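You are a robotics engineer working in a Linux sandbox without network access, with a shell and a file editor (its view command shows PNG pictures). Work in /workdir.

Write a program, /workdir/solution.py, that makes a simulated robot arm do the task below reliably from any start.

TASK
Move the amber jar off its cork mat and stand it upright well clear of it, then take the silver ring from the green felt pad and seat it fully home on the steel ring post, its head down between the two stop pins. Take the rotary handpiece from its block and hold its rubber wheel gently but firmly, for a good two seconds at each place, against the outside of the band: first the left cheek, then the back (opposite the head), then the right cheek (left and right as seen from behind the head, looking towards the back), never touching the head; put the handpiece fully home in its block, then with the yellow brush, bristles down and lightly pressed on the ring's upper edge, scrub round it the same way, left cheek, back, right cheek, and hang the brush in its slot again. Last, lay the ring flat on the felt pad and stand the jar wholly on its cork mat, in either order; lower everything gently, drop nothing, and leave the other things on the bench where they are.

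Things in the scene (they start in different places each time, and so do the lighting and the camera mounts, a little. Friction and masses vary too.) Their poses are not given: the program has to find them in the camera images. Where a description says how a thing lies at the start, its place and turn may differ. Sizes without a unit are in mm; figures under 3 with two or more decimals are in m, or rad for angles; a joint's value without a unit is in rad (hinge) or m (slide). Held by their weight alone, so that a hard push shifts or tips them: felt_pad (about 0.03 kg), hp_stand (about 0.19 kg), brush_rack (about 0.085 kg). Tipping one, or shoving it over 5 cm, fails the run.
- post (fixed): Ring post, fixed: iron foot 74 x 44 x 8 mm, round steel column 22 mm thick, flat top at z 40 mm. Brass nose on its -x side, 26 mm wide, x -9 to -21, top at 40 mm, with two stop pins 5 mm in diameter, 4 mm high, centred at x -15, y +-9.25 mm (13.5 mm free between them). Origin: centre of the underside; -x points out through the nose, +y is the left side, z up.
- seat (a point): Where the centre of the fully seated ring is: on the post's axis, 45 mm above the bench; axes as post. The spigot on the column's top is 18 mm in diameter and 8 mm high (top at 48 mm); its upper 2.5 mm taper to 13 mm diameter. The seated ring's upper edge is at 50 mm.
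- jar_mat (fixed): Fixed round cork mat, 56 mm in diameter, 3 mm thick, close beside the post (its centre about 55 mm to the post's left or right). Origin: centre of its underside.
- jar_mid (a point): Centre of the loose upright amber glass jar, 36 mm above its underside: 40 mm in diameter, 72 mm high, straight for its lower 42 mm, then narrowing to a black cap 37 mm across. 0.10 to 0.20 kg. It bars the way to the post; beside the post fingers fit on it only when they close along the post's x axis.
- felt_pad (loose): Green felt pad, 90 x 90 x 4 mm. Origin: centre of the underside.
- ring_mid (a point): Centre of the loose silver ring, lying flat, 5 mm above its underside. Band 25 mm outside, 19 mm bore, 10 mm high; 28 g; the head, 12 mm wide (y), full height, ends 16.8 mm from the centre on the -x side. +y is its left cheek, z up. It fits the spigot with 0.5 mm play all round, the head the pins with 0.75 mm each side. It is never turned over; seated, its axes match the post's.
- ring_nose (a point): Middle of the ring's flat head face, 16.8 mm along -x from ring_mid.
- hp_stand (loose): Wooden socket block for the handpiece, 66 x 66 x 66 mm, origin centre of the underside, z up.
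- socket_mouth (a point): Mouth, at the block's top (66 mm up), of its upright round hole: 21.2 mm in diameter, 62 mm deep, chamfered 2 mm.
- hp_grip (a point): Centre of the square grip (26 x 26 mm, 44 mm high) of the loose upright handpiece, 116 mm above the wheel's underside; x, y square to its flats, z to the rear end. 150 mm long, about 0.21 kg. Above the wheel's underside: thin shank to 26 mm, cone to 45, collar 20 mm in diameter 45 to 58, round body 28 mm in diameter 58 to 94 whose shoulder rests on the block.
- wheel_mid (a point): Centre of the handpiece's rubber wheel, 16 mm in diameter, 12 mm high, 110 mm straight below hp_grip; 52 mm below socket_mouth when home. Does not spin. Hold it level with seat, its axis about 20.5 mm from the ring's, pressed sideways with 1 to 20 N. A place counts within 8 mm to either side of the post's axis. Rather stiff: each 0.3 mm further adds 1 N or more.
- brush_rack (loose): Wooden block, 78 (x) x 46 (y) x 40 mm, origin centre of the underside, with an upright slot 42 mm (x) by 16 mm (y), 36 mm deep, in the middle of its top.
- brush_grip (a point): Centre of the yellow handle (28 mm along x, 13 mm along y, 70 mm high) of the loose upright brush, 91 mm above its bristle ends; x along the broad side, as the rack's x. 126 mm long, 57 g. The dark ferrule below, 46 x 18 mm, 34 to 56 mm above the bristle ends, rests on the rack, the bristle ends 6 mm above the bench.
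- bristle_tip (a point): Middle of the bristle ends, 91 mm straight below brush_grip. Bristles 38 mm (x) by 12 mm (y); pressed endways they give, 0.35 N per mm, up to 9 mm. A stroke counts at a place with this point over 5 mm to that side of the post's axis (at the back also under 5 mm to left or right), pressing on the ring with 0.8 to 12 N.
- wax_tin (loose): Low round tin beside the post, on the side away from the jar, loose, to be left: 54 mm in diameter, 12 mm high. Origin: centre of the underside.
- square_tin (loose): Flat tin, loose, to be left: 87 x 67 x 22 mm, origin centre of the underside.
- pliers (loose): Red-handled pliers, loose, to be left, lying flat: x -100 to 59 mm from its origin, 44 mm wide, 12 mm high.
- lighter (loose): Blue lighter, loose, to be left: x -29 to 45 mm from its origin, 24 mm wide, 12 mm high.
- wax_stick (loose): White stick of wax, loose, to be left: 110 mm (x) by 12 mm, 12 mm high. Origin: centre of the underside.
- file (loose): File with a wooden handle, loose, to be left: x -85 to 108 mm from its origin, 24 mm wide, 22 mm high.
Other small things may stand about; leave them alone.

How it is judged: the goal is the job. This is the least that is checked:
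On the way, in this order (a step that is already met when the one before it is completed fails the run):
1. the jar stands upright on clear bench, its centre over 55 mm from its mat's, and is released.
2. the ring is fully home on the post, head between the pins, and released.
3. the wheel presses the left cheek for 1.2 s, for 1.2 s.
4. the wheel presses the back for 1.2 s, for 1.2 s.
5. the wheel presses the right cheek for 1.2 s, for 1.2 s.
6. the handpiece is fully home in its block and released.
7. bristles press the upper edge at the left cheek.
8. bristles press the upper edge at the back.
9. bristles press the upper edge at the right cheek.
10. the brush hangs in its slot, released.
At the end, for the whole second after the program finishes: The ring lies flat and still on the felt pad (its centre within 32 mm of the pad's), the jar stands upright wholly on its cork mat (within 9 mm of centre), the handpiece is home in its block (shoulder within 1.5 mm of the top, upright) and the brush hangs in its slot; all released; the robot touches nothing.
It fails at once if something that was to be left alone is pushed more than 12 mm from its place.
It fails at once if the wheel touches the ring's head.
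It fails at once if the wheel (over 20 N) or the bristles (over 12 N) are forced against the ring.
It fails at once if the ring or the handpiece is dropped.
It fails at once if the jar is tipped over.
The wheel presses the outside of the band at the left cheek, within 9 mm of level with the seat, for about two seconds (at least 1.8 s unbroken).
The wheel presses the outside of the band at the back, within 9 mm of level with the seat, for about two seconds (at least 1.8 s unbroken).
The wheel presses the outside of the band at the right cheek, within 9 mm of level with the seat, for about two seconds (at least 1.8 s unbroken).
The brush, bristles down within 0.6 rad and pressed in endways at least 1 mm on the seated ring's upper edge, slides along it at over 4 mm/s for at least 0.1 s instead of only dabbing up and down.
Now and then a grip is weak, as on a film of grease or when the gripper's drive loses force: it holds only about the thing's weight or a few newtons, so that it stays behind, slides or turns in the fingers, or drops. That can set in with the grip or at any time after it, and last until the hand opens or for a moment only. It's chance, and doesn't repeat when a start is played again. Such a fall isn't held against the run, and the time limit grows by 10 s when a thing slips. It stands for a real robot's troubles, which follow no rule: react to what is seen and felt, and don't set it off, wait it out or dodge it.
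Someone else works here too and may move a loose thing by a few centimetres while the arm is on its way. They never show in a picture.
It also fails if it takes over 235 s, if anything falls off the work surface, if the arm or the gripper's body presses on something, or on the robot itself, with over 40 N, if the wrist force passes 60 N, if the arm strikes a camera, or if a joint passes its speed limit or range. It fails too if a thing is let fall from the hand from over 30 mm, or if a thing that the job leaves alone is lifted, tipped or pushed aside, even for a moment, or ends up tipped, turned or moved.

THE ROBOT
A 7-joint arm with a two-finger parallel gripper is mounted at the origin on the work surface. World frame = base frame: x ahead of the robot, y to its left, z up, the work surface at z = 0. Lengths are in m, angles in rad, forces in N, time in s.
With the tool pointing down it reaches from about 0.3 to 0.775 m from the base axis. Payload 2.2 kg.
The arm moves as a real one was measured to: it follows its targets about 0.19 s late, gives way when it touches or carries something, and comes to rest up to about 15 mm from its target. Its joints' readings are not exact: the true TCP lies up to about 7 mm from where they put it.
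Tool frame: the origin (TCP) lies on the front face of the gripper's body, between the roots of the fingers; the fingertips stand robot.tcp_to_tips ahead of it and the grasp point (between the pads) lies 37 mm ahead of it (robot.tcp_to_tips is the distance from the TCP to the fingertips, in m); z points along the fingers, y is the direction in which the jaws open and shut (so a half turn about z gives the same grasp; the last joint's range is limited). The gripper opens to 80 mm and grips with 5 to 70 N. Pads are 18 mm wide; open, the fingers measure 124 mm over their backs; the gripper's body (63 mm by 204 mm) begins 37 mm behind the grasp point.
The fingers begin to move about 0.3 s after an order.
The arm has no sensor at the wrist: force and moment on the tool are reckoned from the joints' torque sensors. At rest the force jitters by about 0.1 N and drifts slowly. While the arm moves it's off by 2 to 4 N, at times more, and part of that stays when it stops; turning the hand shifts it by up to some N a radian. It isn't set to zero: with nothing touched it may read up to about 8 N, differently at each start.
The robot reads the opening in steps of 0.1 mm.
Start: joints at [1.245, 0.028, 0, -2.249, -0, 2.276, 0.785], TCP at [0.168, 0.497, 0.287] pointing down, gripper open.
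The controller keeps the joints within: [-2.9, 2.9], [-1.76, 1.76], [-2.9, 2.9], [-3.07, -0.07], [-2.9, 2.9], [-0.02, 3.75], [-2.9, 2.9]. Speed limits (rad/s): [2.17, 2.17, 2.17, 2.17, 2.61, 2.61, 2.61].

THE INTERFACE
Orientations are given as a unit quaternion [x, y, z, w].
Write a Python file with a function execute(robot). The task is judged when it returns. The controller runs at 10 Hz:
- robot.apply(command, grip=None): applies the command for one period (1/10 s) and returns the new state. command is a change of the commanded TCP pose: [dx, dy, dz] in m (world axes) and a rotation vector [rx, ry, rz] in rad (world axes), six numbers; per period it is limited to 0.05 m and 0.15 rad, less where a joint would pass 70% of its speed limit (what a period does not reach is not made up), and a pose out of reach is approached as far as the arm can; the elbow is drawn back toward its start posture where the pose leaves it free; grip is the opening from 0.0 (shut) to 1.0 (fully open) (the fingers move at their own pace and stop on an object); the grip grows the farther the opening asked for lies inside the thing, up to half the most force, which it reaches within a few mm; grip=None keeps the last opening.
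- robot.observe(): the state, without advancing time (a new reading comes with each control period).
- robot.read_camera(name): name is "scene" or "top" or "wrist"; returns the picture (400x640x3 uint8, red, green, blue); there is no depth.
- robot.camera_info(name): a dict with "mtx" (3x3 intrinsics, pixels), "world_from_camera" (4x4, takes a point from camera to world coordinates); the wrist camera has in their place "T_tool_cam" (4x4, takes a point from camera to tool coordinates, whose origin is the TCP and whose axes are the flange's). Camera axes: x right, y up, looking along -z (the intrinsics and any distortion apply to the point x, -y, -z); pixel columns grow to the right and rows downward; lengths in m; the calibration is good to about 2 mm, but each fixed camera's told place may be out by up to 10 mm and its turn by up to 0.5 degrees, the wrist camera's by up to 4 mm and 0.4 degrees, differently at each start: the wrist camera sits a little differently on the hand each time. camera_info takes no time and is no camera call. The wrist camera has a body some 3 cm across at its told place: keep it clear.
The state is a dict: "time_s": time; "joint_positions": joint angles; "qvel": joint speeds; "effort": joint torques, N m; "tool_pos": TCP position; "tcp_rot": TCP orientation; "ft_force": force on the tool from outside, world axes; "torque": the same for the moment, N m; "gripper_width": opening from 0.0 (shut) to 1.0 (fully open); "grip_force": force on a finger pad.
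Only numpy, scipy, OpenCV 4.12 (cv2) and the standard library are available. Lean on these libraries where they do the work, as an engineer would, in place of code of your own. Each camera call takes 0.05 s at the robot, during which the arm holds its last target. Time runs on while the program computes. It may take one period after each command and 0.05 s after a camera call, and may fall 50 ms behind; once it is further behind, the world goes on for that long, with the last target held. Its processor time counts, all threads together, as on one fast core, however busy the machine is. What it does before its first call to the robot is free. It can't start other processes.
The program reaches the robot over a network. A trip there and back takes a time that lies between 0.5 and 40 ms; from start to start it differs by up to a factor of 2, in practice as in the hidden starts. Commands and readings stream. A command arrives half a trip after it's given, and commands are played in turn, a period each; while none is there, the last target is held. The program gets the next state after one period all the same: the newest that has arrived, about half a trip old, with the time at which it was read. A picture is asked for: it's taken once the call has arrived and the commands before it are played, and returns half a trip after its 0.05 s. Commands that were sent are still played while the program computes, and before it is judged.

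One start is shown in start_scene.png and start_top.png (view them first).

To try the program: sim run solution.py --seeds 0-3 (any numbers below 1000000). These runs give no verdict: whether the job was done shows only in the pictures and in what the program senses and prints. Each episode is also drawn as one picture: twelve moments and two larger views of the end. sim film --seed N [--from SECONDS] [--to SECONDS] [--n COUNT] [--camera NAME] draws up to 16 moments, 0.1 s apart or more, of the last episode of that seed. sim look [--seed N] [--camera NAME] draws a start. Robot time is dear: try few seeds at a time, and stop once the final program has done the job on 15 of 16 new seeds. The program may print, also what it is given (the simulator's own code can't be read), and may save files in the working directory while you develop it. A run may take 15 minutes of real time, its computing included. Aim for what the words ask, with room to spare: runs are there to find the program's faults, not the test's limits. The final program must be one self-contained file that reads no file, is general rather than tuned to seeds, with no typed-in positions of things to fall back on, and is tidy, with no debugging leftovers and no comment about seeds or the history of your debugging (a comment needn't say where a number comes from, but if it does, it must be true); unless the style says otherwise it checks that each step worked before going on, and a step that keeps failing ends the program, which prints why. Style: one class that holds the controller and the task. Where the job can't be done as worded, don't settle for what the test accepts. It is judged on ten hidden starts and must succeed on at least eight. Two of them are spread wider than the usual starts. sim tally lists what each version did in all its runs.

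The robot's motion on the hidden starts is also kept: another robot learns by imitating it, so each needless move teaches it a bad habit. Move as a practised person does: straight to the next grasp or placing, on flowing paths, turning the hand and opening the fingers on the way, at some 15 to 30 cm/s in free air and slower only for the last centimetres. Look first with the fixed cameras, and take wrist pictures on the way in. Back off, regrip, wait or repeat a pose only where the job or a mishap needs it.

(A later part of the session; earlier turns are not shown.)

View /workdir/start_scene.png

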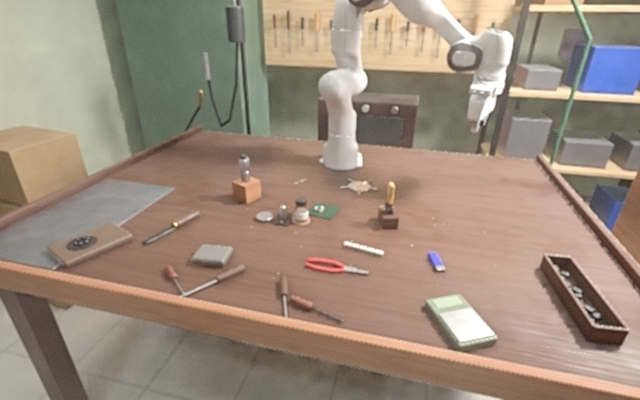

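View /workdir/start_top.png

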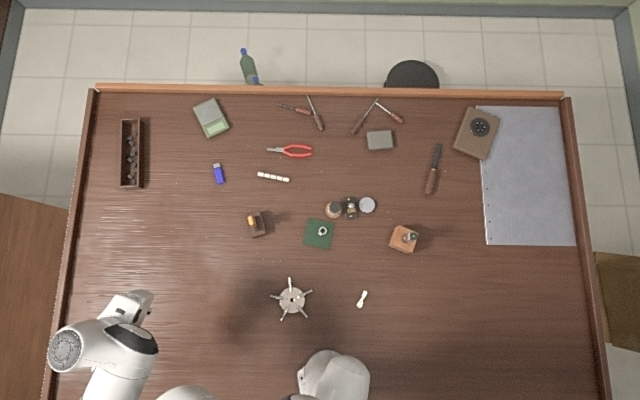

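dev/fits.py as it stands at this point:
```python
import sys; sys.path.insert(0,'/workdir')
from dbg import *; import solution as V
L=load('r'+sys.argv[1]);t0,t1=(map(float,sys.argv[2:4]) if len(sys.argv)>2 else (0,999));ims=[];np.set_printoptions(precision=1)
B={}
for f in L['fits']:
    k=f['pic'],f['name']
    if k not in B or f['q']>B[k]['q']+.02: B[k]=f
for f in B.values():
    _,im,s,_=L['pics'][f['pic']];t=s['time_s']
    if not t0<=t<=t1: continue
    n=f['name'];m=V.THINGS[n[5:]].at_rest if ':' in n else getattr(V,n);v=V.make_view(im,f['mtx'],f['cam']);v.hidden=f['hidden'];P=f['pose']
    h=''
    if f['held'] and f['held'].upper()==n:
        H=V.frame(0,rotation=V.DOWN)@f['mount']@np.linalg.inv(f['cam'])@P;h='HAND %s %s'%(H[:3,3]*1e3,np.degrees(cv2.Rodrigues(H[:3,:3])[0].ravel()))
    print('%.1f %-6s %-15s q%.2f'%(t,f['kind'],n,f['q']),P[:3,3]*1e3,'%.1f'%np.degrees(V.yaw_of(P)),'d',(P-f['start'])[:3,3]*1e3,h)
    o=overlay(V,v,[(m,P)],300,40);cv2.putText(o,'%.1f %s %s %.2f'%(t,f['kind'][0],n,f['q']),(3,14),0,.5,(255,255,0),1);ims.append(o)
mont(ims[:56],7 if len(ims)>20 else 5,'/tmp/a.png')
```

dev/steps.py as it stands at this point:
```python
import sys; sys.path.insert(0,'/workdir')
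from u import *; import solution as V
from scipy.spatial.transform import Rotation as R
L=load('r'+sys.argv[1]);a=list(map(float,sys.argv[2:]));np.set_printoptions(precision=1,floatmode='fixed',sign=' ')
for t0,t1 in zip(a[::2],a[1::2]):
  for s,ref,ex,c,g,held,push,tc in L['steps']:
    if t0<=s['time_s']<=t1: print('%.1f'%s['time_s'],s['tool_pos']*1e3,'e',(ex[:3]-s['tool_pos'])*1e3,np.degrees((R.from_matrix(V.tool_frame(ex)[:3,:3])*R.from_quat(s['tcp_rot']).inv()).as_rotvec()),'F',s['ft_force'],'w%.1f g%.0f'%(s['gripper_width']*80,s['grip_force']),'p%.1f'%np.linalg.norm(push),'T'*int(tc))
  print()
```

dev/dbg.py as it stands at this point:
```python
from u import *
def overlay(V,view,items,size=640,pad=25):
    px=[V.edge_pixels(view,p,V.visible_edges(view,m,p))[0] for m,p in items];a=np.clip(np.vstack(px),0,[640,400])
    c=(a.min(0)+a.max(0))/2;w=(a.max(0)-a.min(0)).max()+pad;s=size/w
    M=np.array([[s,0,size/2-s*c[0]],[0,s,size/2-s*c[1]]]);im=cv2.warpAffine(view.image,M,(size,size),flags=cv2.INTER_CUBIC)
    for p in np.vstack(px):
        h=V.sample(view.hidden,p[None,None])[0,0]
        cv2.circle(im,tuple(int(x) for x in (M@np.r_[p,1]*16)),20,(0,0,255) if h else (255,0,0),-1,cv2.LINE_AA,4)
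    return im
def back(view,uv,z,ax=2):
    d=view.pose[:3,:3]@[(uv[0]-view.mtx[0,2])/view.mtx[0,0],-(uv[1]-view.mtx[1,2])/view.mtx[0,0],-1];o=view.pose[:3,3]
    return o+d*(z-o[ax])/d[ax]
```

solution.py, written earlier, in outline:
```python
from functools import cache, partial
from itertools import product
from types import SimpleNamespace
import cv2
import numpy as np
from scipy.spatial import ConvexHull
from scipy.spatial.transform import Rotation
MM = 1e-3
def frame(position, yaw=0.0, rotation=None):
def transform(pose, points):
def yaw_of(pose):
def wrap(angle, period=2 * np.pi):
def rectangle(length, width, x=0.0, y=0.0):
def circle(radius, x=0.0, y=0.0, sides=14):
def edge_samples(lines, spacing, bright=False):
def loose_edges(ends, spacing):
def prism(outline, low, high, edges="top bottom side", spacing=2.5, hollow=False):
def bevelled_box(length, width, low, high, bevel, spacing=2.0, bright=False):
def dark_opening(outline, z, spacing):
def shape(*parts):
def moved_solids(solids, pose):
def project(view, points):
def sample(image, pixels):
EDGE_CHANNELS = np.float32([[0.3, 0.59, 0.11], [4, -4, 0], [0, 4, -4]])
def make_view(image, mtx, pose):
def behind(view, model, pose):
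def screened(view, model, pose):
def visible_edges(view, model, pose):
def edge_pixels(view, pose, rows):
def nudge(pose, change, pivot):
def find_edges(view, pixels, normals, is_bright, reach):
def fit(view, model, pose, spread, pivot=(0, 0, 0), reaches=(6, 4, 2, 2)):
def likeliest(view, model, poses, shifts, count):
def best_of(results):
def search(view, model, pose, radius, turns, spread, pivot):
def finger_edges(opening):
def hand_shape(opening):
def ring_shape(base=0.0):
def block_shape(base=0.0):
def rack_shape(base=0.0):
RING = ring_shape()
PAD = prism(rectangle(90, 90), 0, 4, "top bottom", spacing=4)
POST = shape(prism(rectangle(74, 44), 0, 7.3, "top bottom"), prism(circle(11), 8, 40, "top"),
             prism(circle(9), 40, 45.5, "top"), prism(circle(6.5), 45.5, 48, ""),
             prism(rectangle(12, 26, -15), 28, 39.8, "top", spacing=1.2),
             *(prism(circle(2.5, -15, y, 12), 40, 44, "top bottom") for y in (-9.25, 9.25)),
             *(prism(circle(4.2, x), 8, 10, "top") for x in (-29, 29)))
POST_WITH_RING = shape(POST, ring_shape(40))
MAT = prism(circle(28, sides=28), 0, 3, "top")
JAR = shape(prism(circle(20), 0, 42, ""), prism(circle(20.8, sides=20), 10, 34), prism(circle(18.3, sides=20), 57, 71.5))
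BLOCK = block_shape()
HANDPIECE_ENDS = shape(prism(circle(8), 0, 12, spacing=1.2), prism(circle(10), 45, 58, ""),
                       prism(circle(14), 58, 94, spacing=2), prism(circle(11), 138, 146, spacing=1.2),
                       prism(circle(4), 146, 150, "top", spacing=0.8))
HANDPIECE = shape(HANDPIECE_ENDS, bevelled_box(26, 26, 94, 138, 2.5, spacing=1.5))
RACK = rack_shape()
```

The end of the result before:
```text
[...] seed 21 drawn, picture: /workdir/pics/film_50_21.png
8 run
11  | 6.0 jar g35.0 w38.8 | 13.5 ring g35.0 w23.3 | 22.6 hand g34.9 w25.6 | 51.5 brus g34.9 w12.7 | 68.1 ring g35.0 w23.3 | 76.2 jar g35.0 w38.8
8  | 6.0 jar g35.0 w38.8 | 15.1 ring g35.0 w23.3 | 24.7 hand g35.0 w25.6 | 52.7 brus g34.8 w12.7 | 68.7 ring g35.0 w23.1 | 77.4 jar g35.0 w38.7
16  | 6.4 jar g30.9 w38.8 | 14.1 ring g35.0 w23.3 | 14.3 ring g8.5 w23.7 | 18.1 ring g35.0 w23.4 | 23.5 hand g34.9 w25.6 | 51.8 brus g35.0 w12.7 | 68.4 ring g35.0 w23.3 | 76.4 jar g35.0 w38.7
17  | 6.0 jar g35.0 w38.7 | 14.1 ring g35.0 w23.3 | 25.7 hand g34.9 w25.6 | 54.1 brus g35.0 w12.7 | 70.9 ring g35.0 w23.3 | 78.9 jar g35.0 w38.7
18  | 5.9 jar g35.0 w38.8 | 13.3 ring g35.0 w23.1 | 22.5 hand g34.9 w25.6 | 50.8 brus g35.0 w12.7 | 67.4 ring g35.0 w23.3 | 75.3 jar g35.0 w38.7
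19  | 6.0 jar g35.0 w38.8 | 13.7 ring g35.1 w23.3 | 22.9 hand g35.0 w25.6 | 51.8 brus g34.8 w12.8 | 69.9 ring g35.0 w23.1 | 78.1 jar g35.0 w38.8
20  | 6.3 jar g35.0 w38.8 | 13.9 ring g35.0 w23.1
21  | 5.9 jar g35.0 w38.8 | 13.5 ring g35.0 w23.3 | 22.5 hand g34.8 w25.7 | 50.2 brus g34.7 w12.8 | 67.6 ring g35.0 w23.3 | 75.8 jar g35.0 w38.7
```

```bash
cd /workdir/dev; python3 fits.py 17 14 22; python3 steps.py 17 17 20.5;python3 fits.py 20 0 28; python3 steps.py 20 16.5 20 22.3 25
```

View /tmp/a.png

```text
14.0 fit    RING            q0.67 [ 451.1 -137.2    6.5] 30.4 d [-0.1 -0.2 -0.5] HAND [ -0.8  -0.1 -48.3] [-0.   0.3 -0.4]
15.6 fit    RING            q0.59 [583.  -12.2  79.5] -1.0 d [ 0.4 -0.1  0.3] HAND [ -0.4  -0.1 -48. ] [-0.   0.1 -0.6]
15.6 search POST            q0.54 [589.8  -0.3   0.6] -4.5 d [-7.   3.9 -1.9] 
16.4 fit    RING            q0.63 [590.9  -0.   56.4] -4.1 d [-0.2 -0.  -0.1] HAND [ -0.6  -0.  -48.2] [-0.   0.3 -0.2]
16.4 fit    POST            q0.57 [588.   -1.1   0.6] -3.8 d [-1.7 -1.1 -0.1] 
18.2 fit    RING            q0.60 [589.5   0.1  43.2] -3.9 d [ 0.1 -0.1  0.2] HAND [ -0.5  -0.1 -48. ] [-0.  -0.  -0.5]
21.2 fit    POST            q0.72 [589.8  -1.3   1.9] -3.7 d [ 1.8 -0.2 -0.2] 
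21.2 search RING            q0.71 [589.4  -0.3  41.9] -5.2 d [-0.4  1.   0. ] 
17.0 [588.1  -0.0 100.2] e [ 0.8 -0.9  0.0] [-0.1 -0.1  0.3] F [ 7.5 -0.0 -0.6] w23.3 g35 p0.0 
17.1 [588.1  -0.5 100.2] e [ 0.6 -0.5 -0.3] [-0.1 -0.0  0.3] F [ 7.1  0.2 -0.7] w23.3 g35 p0.0 
17.2 [588.1  -1.2 100.2] e [ 0.6  0.1 -0.4] [-0.1 -0.0  0.2] F [ 6.8  0.4 -0.7] w23.3 g35 p0.0 
17.3 [588.1  -1.4  99.7] e [ 0.5  0.3 -0.9] [-0.1 -0.0  0.2] F [ 6.8  0.2 -0.5] w23.3 g35 p0.0 
17.4 [588.4  -1.0  98.2] e [ 0.2 -0.0 -0.8] [-0.0  0.2  0.1] F [ 6.9  0.7 -0.2] w23.3 g35 p0.0 
17.5 [588.8  -0.1  97.2] e [-0.2 -1.0 -1.7] [-0.0  0.3 -0.0] F [ 6.5  0.9  0.4] w23.3 g35 p0.0 
17.6 [ 589.2    0.3   96.1] e [-0.6 -1.4 -2.5] [-0.0  0.3 -0.1] F [ 6.4  1.2 -0.5] w23.3 g35 p0.0 
17.7 [ 589.5    0.3   93.9] e [-0.8 -1.4 -2.2] [-0.0  0.3 -0.1] F [ 6.2  2.4 -0.6] w23.3 g35 p0.0 
17.8 [ 589.7    0.3   91.3] e [-1.0 -1.4 -1.6] [-0.0  0.3 -0.1] F [ 3.1  1.6  8.9] w23.3 g35 p0.0 
17.9 [ 589.8    0.1   91.4] e [-1.2 -1.2 -3.7] [-0.1  0.3 -0.1] F [ 5.1  1.9  3.0] w23.3 g35 p0.0 T
18.0 [ 589.8    0.1   91.3] e [-1.2 -1.2 -5.7] [-0.1  0.3 -0.1] F [ 4.6  1.4  4.0] w23.3 g35 p0.0 T
18.1 [ 589.8    0.1   91.3] e [-1.2 -1.2 -7.6] [-0.1  0.3 -0.1] F [ 3.5  1.5  6.3] w23.3 g35 p0.0 T
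18.3 [ 590.0    0.1   91.2] e [-0.2 -0.0  0.1] [-0.1  0.3 -0.1] F [ 3.0  1.6  8.3] w23.3 g35 p0.0 T
18.4 [ 590.3    0.2   91.4] e [-0.5 -0.1 -0.3] [-0.0  0.4 -0.2] F [ 4.0  1.2  2.3] w23.3 g35 p0.0 T
18.5 [ 590.3    0.4   91.5] e [-0.5 -0.3 -0.8] [ 0.1  0.4 -0.1] F [ 5.0  0.4  0.8] w23.3 g35 p0.0 T
18.6 [ 590.3    0.5   91.5] e [-0.5 -0.4 -1.6] [ 0.1  0.3  0.1] F [ 5.3  0.7  1.6] w23.3 g35 p0.0 T
18.7 [ 590.4    0.5   91.4] e [-0.5 -0.4 -2.6] [ 0.1  0.3  0.2] F [ 5.0  1.2  2.7] w23.3 g35 p0.0 T
18.8 [ 590.4    0.5   91.4] e [-0.6 -0.4 -3.7] [ 0.0  0.3  0.2] F [ 4.4  1.3  3.6] w23.3 g35 p0.0 T
18.9 [ 590.4    0.5   91.4] e [-0.6 -0.4 -4.9] [ 0.0  0.3  0.2] F [ 4.2  1.2  4.2] w23.3 g35 p0.0 T
19.0 [ 590.5    0.6   91.3] e [-0.6 -0.4 -5.8] [ 0.0  0.3  0.2] F [ 4.3  1.6  4.3] w23.3 g35 p0.0 T
19.1 [ 590.5    0.7   91.3] e [-0.6 -0.5 -6.5] [ 0.0  0.3  0.1] F [ 4.1  1.5  4.7] w23.3 g35 p0.0 T
19.2 [ 590.5    0.7   91.3] e [-0.6 -0.6 -6.8] [ 0.0  0.3  0.1] F [ 3.9  1.4  4.9] w23.3 g35 p0.0 T
19.3 [ 590.5    0.7   91.3] e [-0.6 -0.6 -6.9] [ 0.0  0.3  0.2] F [ 3.7  1.5  5.2] w23.3 g35 p0.0 T
19.4 [ 590.5    0.7   91.3] e [-0.7 -0.6 -7.0] [ 0.0  0.3 -0.4] F [ 4.0  1.2  5.1] w23.3 g35 p0.0 T
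19.5 [ 590.5    0.7   91.3] e [-0.7 -0.6 -7.0] [ 0.0  0.3 -0.7] F [ 3.6  0.1  4.5] w23.3 g35 p0.0 T
19.6 [ 590.5    0.6   91.3] e [-0.7 -0.4 -7.0] [ 0.0  0.3 -0.5] F [ 3.5 -0.5  4.9] w23.3 g35 p0.0 T
19.7 [ 590.5    0.5   91.3] e [-0.7 -0.3 -7.0] [ 0.0  0.3 -0.2] F [ 3.0  0.3  5.2] w23.3 g35 p0.0 T
19.8 [ 590.5    0.5   91.3] e [-0.7 -0.3 -7.0] [ 0.0  0.3 -0.3] F [ 3.1  0.1  4.8] w23.3 g35 p0.0 T
19.9 [ 590.5    0.5   91.3] e [-0.7 -0.3 -7.0] [ 0.0  0.3 -0.1] F [ 2.9  0.0  4.8] w23.3 g35 p0.0 T
20.0 [ 590.5    0.5   91.3] e [-0.7 -0.3 -7.0] [ 0.0  0.3  0.2] F [ 3.9  0.6  4.6] w23.3 g35 p0.0 T
20.1 [ 590.5    0.5   91.3] e [-0.7 -0.4 -7.0] [ 0.0  0.3  0.2] F [ 3.1  0.2  4.5] w23.3 g35 p0.0 T
20.2 [ 590.5    0.6   91.3] e [-0.7 -0.5 -7.0] [ 0.0  0.3  0.1] F [ 3.0 -0.4  4.6] w23.3 g35 p0.0 T
20.3 [ 590.5    0.6   91.3] e [-0.0 -0.0 -0.0] [ 0.0  0.3  0.2] F [ 2.9 -0.6  4.7] w23.3 g35 p0.0 
20.4 [ 590.6    0.7   91.4] e [-0.1 -0.1 -0.1] [ 0.0  0.3  0.3] F [ 2.1 -0.9  2.9] w23.3 g35 p0.0 
20.5 [ 590.6    0.7   91.5] e [-0.1 -0.1 -0.2] [ 0.0  0.2  0.3] F [ 4.4 -0.8 -0.9] w23.3 g35 p0.0 

3.5 search POST            q0.56 [ 577.5 -117.4    1.8] 2.2 d [9.5 6.6 1.8] 
3.5 fit    JAR             q0.71 [572.3 -63.2   4.5] -8.0 d [-3.  -0.8 -0.4] 
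4.2 fit    JAR             q0.64 [569.9 -62.6   3.9] -11.9 d [-2.1  0.5 -0.5] 
6.2 fit    JAR             q0.60 [569.8 -59.9   5.6] 92.1 d [0.1 2.4 1.6] HAND [  1.9  -0.2 -75.8] [-0.1  0.2 -0. ]
7.6 fit    JAR             q0.70 [606.8   5.9  30. ] 92.3 d [ 0.1 -0.5 -0.9] HAND [  1.4  -0.1 -76.7] [ 0.   1.2 -0. ]
11.4 fit    PAD             q0.90 [ 439.2 -109.1    3.5] 0.8 d [-6.1 -3.8  1.7] 
11.4 fit    RING            q0.78 [ 444.6 -107.8    7.4] 19.2 d [-0. -0. -0.] 
12.2 fit    PAD             q0.83 [ 438.9 -106.9    2.5] 1.4 d [-0.3  2.2 -1. ] 
12.2 fit    RING            q0.76 [ 444.2 -105.4    6.5] 19.6 d [-0.4  2.4 -0. ] 
13.8 fit    RING            q0.64 [ 444.2 -106.6    6.2] 19.8 d [-0.4 -0.3 -0.2] HAND [ -1.5  -0.1 -48.7] [-0.   0.6  0.1]
15.4 fit    RING            q0.56 [ 560.2 -115.    79.8] 3.7 d [ 0.7 -0.   0.6] HAND [ -0.7  -0.1 -48.1] [-0.   0.  -0.5]
15.4 search POST            q0.59 [ 570.3 -113.1   -0.4] 2.4 d [-7.1  4.3 -2.2] 
16.2 fit    RING            q0.60 [ 572.7 -112.9   55.7] 2.1 d [ 0.2 -0.   0.2] HAND [ -0.5  -0.  -47.9] [-0.  -0.2 -0.6]
16.2 search POST            q0.53 [ 571.1 -112.9   -0.5] 2.4 d [ 0.7  0.1 -0.1] 
17.7 fit    RING            q0.53 [ 571.8 -112.1   43.6] 2.7 d [-0.  -0.   0.1] HAND [ -0.6  -0.  -47.8] [-0.  -0.1 -0.5]
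20.6 fit    RING            q0.57 [ 572.1 -111.7   85.4] 2.5 d [ 0.1 -0.   0. ] HAND [ -0.4  -0.  -47.8] [-0.  -0.4 -0.6]
20.6 fit    POST            q0.59 [ 569.2 -113.7   -1.2] 2.3 d [-1.8 -0.8 -0.7] 
21.3 fit    RING            q0.59 [ 567.4 -113.3   54.6] 2.2 d [-0. -0. -0.] HAND [ -0.4  -0.  -47.8] [-0.  -0.4 -0.7]
21.3 fit    POST            q0.55 [ 570.5 -112.6   -1.2] 2.7 d [ 1.2  1.1 -0. ] 
22.8 fit    RING            q0.52 [ 571.8 -111.9   43.7] 2.6 d [-0. -0.  0.] HAND [ -0.5  -0.  -47.7] [-0.  -0.3 -0.8]
25.6 fit    RING            q0.57 [ 571.9 -111.3   84.5] 2.6 d [ 0.1 -0.1 -0. ] HAND [ -0.4  -0.1 -47.8] [-0.  -0.4 -0.7]
25.6 fit    POST            q0.59 [ 569.1 -113.7   -1.5] 2.7 d [-1.4 -1.1 -0.3] 
26.4 fit    RING            q0.57 [ 567.  -113.7   54. ] 2.7 d [-0.1 -0.1 -0.1] HAND [ -0.5  -0.1 -47.9] [-0.  -0.3 -0.7]
26.4 fit    POST            q0.54 [ 568.7 -112.6   -1.5] 2.5 d [-0.4  1.1 -0. ] 
16.5 [ 571.7 -113.2  101.3] e [-0.4  0.4 -0.4] [-0.0  0.1  0.2] F [ 9.7 -3.3  1.5] w23.1 g35 p0.0 
16.6 [ 571.6 -112.6  100.0] e [-0.1 -0.2 -0.4] [-0.1  0.0  0.2] F [ 9.6 -2.8  1.6] w23.1 g35 p0.0 
16.7 [ 571.4 -112.2   99.2] e [ 0.1 -0.6 -0.3] [-0.1  0.0  0.2] F [ 9.8 -2.7  1.0] w23.1 g35 p0.0 
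16.8 [ 571.4 -112.2   98.9] e [ 0.1 -0.6 -0.3] [-0.1  0.0  0.2] F [ 9.8 -3.0  1.0] w23.1 g35 p0.0 
16.9 [ 571.4 -112.4   98.0] e [ 0.2 -0.4 -0.4] [-0.1  0.1  0.2] F [10.0 -3.0  0.8] w23.1 g35 p0.0 
17.0 [ 571.7 -112.2   96.6] e [-0.1 -0.6 -0.7] [-0.1  0.2  0.2] F [10.1 -2.3  1.3] w23.1 g35 p0.0 
17.1 [ 571.7 -111.8   95.3] e [-0.1 -1.0 -1.1] [-0.1  0.2  0.0] F [10.8 -2.7  1.1] w23.1 g35 p0.0 
17.2 [ 571.8 -111.8   93.5] e [-0.2 -1.1 -1.3] [-0.0  0.2 -0.1] F [10.3 -2.4  1.3] w23.1 g35 p0.0 
17.3 [ 571.9 -111.8   91.5] e [-0.3 -1.0 -1.3] [ 0.0  0.2 -0.1] F [ 5.6 -1.0 16.9] w23.1 g35 p0.0 
17.4 [ 572.2 -112.0   91.5] e [-0.6 -0.9 -3.3] [ 0.0  0.2 -0.2] F [ 7.7 -2.3  5.0] w23.1 g35 p0.0 T
17.5 [ 572.2 -112.0   91.5] e [-0.6 -0.9 -5.3] [-0.0  0.2 -0.2] F [ 7.5 -2.5  5.9] w23.1 g35 p0.0 T
17.6 [ 572.2 -112.0   91.4] e [-0.6 -0.8 -7.2] [-0.0  0.2 -0.2] F [ 6.9 -2.3  8.0] w23.1 g35 p0.0 T
17.8 [ 572.4 -112.0   91.4] e [-0.2  0.0  0.0] [-0.0  0.3 -0.2] F [ 6.3 -2.3  9.6] w23.1 g35 p0.0 T
17.9 [ 572.6 -111.9   91.6] e [-0.5 -0.1 -0.3] [-0.0  0.3 -0.2] F [ 6.7 -2.6  4.9] w23.1 g35 p0.0 T
18.0 [ 572.7 -111.8   91.6] e [-0.5 -0.2 -0.7] [ 0.1  0.3 -0.1] F [ 7.0 -2.8  4.4] w23.1 g35 p0.0 T
18.1 [ 572.7 -111.7   91.5] e [-0.6 -0.3 -1.5] [ 0.1  0.3  0.0] F [ 6.9 -2.7  5.0] w23.1 g35 p0.0 T
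18.2 [ 572.8 -111.6   91.5] e [-0.6 -0.4 -2.5] [ 0.1  0.3  0.2] F [ 6.9 -2.6  5.8] w23.1 g35 p0.0 T
18.3 [ 572.8 -111.6   91.5] e [-0.6 -0.4 -3.7] [ 0.1  0.3  0.2] F [ 6.6 -2.5  6.4] w23.1 g35 p0.0 T
18.4 [ 572.8 -111.5   91.5] e [-0.7 -0.5 -4.8] [ 0.1  0.3  0.2] F [ 6.0 -2.4  7.2] w23.1 g35 p0.0 T
18.5 [ 572.9 -111.4   91.4] e [-0.7 -0.5 -5.8] [ 0.1  0.3  0.1] F [ 5.9 -2.3  8.3] w23.1 g35 p0.0 T
18.6 [ 572.9 -111.4   91.4] e [-0.7 -0.6 -6.4] [ 0.1  0.3  0.1] F [ 5.6 -1.9  9.7] w23.1 g35 p0.0 T
18.7 [ 572.9 -111.3   91.4] e [-0.7 -0.7 -6.7] [ 0.1  0.3  0.1] F [ 5.3 -2.0 10.3] w23.1 g35 p0.0 T
18.8 [ 572.9 -111.3   91.4] e [-0.7 -0.7 -6.9] [ 0.1  0.3  0.1] F [ 5.3 -1.7 10.3] w23.1 g35 p0.0 T
18.9 [ 572.9 -111.3   91.4] e [-0.7 -0.7 -6.9] [ 0.1  0.3 -0.4] F [ 5.8 -2.4  9.5] w23.1 g35 p0.0 T
19.0 [ 572.9 -111.5   91.4] e [-0.7 -0.5 -7.0] [ 0.1  0.3 -0.7] F [ 7.2 -2.4  7.9] w23.1 g35 p0.0 T
19.1 [ 572.8 -111.7   91.4] e [-0.6 -0.3 -7.0] [ 0.1  0.3 -0.5] F [ 6.4 -1.7  9.6] w23.1 g35 p0.0 T
19.2 [ 572.8 -111.8   91.4] e [-0.6 -0.2 -7.0] [ 0.1  0.3 -0.2] F [ 6.8 -1.0  9.4] w23.1 g35 p0.0 T
19.3 [ 572.8 -111.8   91.4] e [-0.6 -0.2 -7.0] [ 0.1  0.3 -0.3] F [ 6.9 -1.0  9.2] w23.1 g35 p0.0 T
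19.4 [ 572.8 -111.8   91.4] e [-0.6 -0.2 -7.0] [ 0.1  0.3 -0.1] F [ 7.0 -1.2  9.0] w23.1 g35 p0.0 T
19.5 [ 572.8 -111.7   91.4] e [-0.6 -0.3 -7.0] [ 0.1  0.3  0.2] F [ 6.7 -0.4  9.2] w23.1 g35 p0.0 T
19.6 [ 572.8 -111.6   91.4] e [-0.7 -0.4 -7.0] [ 0.1  0.3  0.2] F [ 6.8 -0.4  9.0] w23.1 g35 p0.0 T
19.7 [ 572.9 -111.5   91.4] e [-0.7 -0.5 -7.0] [ 0.1  0.3  0.1] F [ 7.4 -1.2  8.8] w23.1 g35 p0.0 T
19.8 [ 572.9 -111.5   91.4] e [-0.0 -0.0 -0.0] [ 0.1  0.3  0.2] F [ 7.0 -1.0  8.9] w23.1 g35 p0.0 
19.9 [ 572.9 -111.4   91.9] e [ 0.0 -0.1  1.3] [ 0.0  0.2  0.3] F [ 9.9 -1.8  0.1] w23.1 g35 p0.0 

22.4 [ 571.9 -111.9   92.5] e [-1.0 -0.7 -1.1] [-0.0  0.1 -0.0] F [ 8.9 -1.5  1.1] w23.1 g35 p0.0 
22.5 [ 572.2 -111.9   91.6] e [-1.2 -0.7 -2.1] [-0.0  0.2 -0.0] F [ 7.8 -2.0  3.7] w23.1 g35 p0.0 
22.6 [ 572.2 -111.9   91.5] e [-1.2 -0.7 -4.1] [-0.0  0.2 -0.0] F [ 7.2 -2.0  4.7] w23.1 g35 p0.0 T
22.7 [ 572.2 -111.9   91.5] e [-1.2 -0.7 -6.0] [-0.0  0.2 -0.0] F [ 6.6 -1.7  6.4] w23.1 g35 p0.0 T
22.9 [ 572.2 -111.9   91.4] e [-0.1  0.0  0.1] [-0.0  0.2 -0.0] F [ 5.9 -1.7  8.2] w23.1 g35 p0.0 T
23.0 [ 572.5 -112.0   91.6] e [-0.3  0.0 -0.3] [-0.0  0.2  0.0] F [ 7.4 -1.8  2.7] w23.1 g35 p0.0 T
23.1 [ 572.5 -111.9   91.6] e [-0.4 -0.1 -0.7] [ 0.1  0.2  0.1] F [ 7.8 -2.2  1.8] w23.1 g35 p0.0 T
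23.2 [ 572.6 -111.8   91.6] e [-0.4 -0.1 -1.5] [ 0.1  0.2  0.1] F [ 8.1 -2.4  2.3] w23.1 g35 p0.0 T
23.3 [ 572.6 -111.7   91.6] e [-0.5 -0.2 -2.5] [ 0.1  0.2  0.1] F [ 8.2 -2.5  3.6] w23.1 g35 p0.0 T
23.4 [ 572.7 -111.6   91.5] e [-0.5 -0.3 -3.7] [ 0.1  0.2  0.1] F [ 7.6 -2.2  4.3] w23.1 g35 p0.0 T
23.5 [ 572.7 -111.5   91.5] e [-0.6 -0.4 -4.8] [ 0.1  0.2  0.1] F [ 7.3 -2.3  5.1] w23.1 g35 p0.0 T
23.6 [ 572.8 -111.4   91.5] e [-0.6 -0.5 -5.8] [ 0.0  0.2  0.1] F [ 7.3 -2.2  5.7] w23.1 g35 p0.0 T
23.7 [ 572.8 -111.3   91.5] e [-0.6 -0.6 -6.5] [ 0.0  0.2  0.1] F [ 7.4 -2.4  6.0] w23.1 g35 p0.0 T
23.8 [ 572.8 -111.2   91.5] e [-0.6 -0.7 -6.8] [ 0.0  0.2  0.1] F [ 7.4 -2.0  6.0] w23.1 g35 p0.0 T
23.9 [ 572.8 -111.2   91.5] e [-0.6 -0.7 -6.9] [ 0.0  0.2  0.1] F [ 7.2 -2.0  6.2] w23.1 g35 p0.0 T
24.0 [ 572.8 -111.2   91.5] e [-0.7 -0.7 -7.0] [ 0.0  0.2 -0.5] F [ 7.4 -2.7  6.0] w23.1 g35 p0.0 T
24.1 [ 572.9 -111.5   91.5] e [-0.7 -0.4 -7.0] [ 0.1  0.2 -0.8] F [ 7.1 -2.7  6.2] w23.1 g35 p0.0 T
24.2 [ 572.8 -111.7   91.5] e [-0.7 -0.2 -7.0] [ 0.1  0.2 -0.6] F [ 6.4 -3.7  7.1] w23.1 g35 p0.0 T
24.3 [ 572.8 -111.8   91.5] e [-0.7 -0.2 -7.0] [ 0.1  0.2 -0.3] F [ 7.1 -2.7  7.2] w23.1 g35 p0.0 T
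24.4 [ 572.8 -111.8   91.5] e [-0.7 -0.1 -7.0] [ 0.1  0.2 -0.4] F [ 7.0 -2.9  7.3] w23.1 g35 p0.0 T
24.5 [ 572.8 -111.8   91.5] e [-0.7 -0.1 -7.0] [ 0.1  0.2 -0.2] F [ 7.0 -2.7  7.2] w23.1 g35 p0.0 T
24.6 [ 572.8 -111.7   91.5] e [-0.7 -0.2 -7.0] [ 0.1  0.2  0.1] F [ 7.2 -1.5  6.9] w23.1 g35 p0.0 T
24.7 [ 572.8 -111.7   91.5] e [-0.7 -0.3 -7.0] [ 0.1  0.2  0.1] F [ 7.5 -1.5  6.7] w23.1 g35 p0.0 T
24.8 [ 572.9 -111.6   91.5] e [-0.7 -0.3 -7.0] [ 0.1  0.2 -0.0] F [ 7.2 -2.5  6.8] w23.1 g35 p0.0 T
24.9 [ 572.9 -111.6   91.5] e [-0.0 -0.0 -0.0] [ 0.1  0.2  0.1] F [ 7.1 -2.2  6.9] w23.1 g35 p0.0 
25.0 [ 572.9 -111.5   91.9] e [ 0.0 -0.0  1.3] [ 0.1  0.2  0.2] F [ 8.7 -3.5 -0.6] w23.1 g35 p0.0
```

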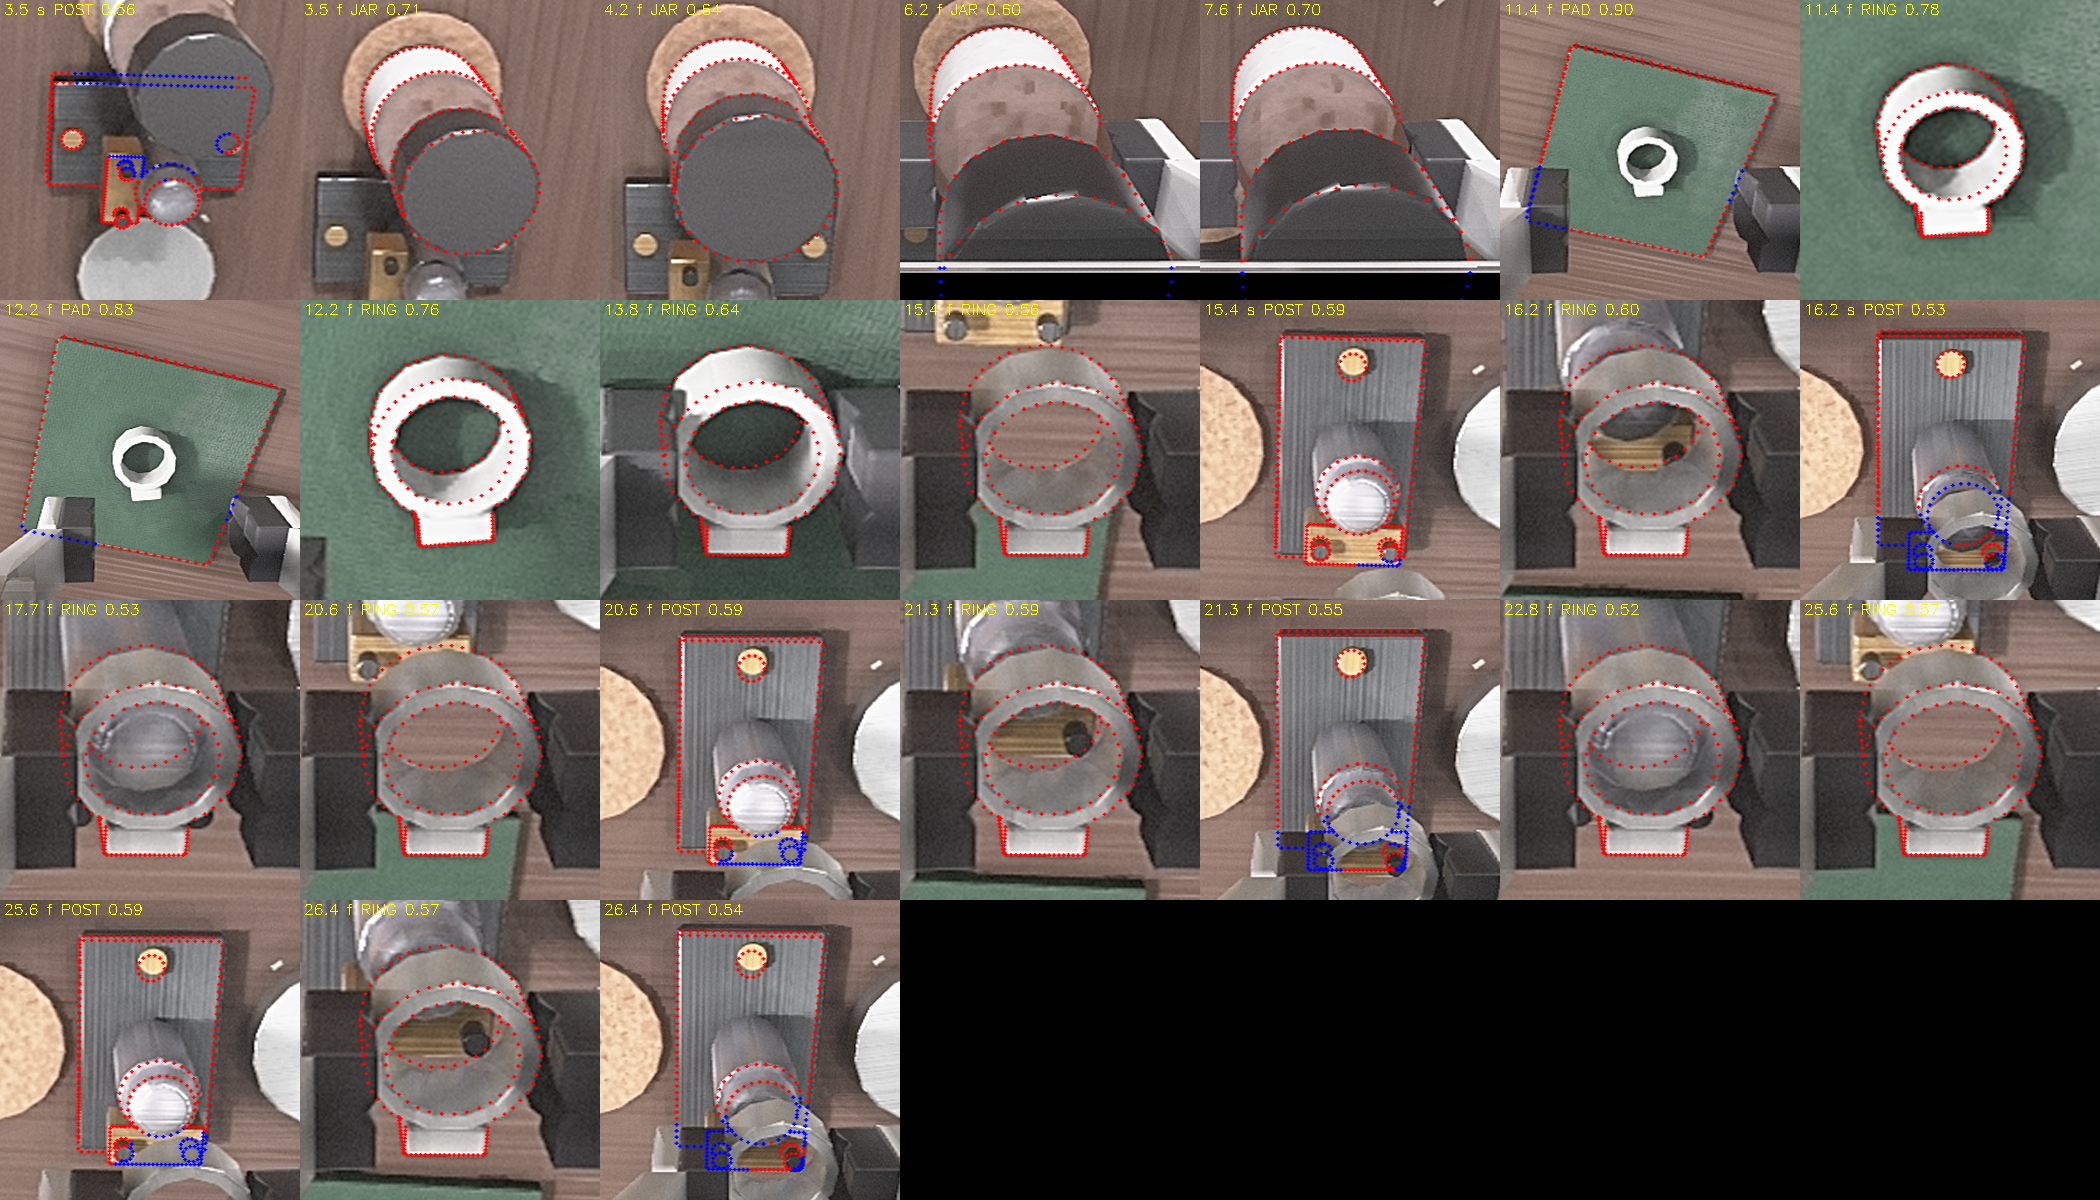

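```bash
cd /workdir/dev; cat > p3.py <<'E'
import sys; sys.path.insert(0,'/workdir')
from dbg import *; import solution as V
np.set_printoptions(precision=1,floatmode='fixed',sign=' ');A=[]
for r in '2 5 6 7 8 9 10 11 12 13 14 15 16 17 18 19 20 21'.split():
    L=load('r'+r);B={}
    for f in L['fits']:
        k=f['pic'],f['name']
        if L['pics'][f['pic']][2]['time_s']<30 and (k not in B or f['q']>B[k]['q']+.02): B[k]=f
    st=min([s[0] for s in L['steps'] if s[5]=='ring' and s[0]['time_s']<30 and s[7] and s[0]['tool_pos'][2]>.075],key=lambda s:s['tool_pos'][2]);T=V.frame(st['tool_pos'],rotation=V.Rotation.from_quat(st['tcp_rot']).as_matrix())
    G=[f for f in B.values() if f['name']=='RING' and f['held']];g=G[-1];seat=(T@g['mount']@np.linalg.inv(g['cam'])@g['pose'])[2,3]-.04
    j=[f for f in B.values() if f['name']=='JAR' and f['held']][0];P=[f for f in B.values() if f['name']=='POST']
    A.append((np.array([j['pose'][2,3]-.003,G[0]['pose'][2,3]-.004,P[0]['pose'][2,3],P[1]['pose'][2,3]])-seat)*1e3);print(r,'%.1f'%(seat*1e3),A[-1])
print(np.mean(A,0),np.std(A,0))
E
python3 p3.py
```

```text
2 2.6 [ 0.4  0.1  0.6  0.5]
5 3.1 [ 0.5 -0.8 -0.3  1.1]
6 3.1 [-1.3 -0.1 -0.7 -1.2]
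7 2.4 [-1.9  0.3  0.2 -0.3]
8 3.5 [-0.5 -1.4  0.2 -0.6]
9 2.9 [-0.2 -0.8 -0.2  1.6]
10 2.6 [ 0.3 -1.4 -1.1 -1.6]
11 3.1 [-0.2 -1.1  0.4  0.6]
12 3.0 [ 1.1 -0.2  0.2  1.9]
13 3.3 [ 0.5 -0.6 -0.5 -0.8]
14 2.6 [ 0.6 -0.5  0.7  0.1]
15 3.1 [ 0.6 -0.8 -0.1  1.5]
16 2.4 [ 0.6 -0.3 -1.0  1.1]
17 3.2 [-0.4 -0.7 -0.7 -2.6]
18 3.1 [ 0.3 -0.9  0.2 -0.1]
19 3.5 [-0.0 -1.5  0.2 -1.1]
20 3.6 [-1.1 -1.5 -1.8 -4.0]
21 2.8 [-0.9  0.1 -0.9 -1.6]
[-0.1 -0.7 -0.3 -0.3] [ 0.8  0.6  0.7  1.5]
```

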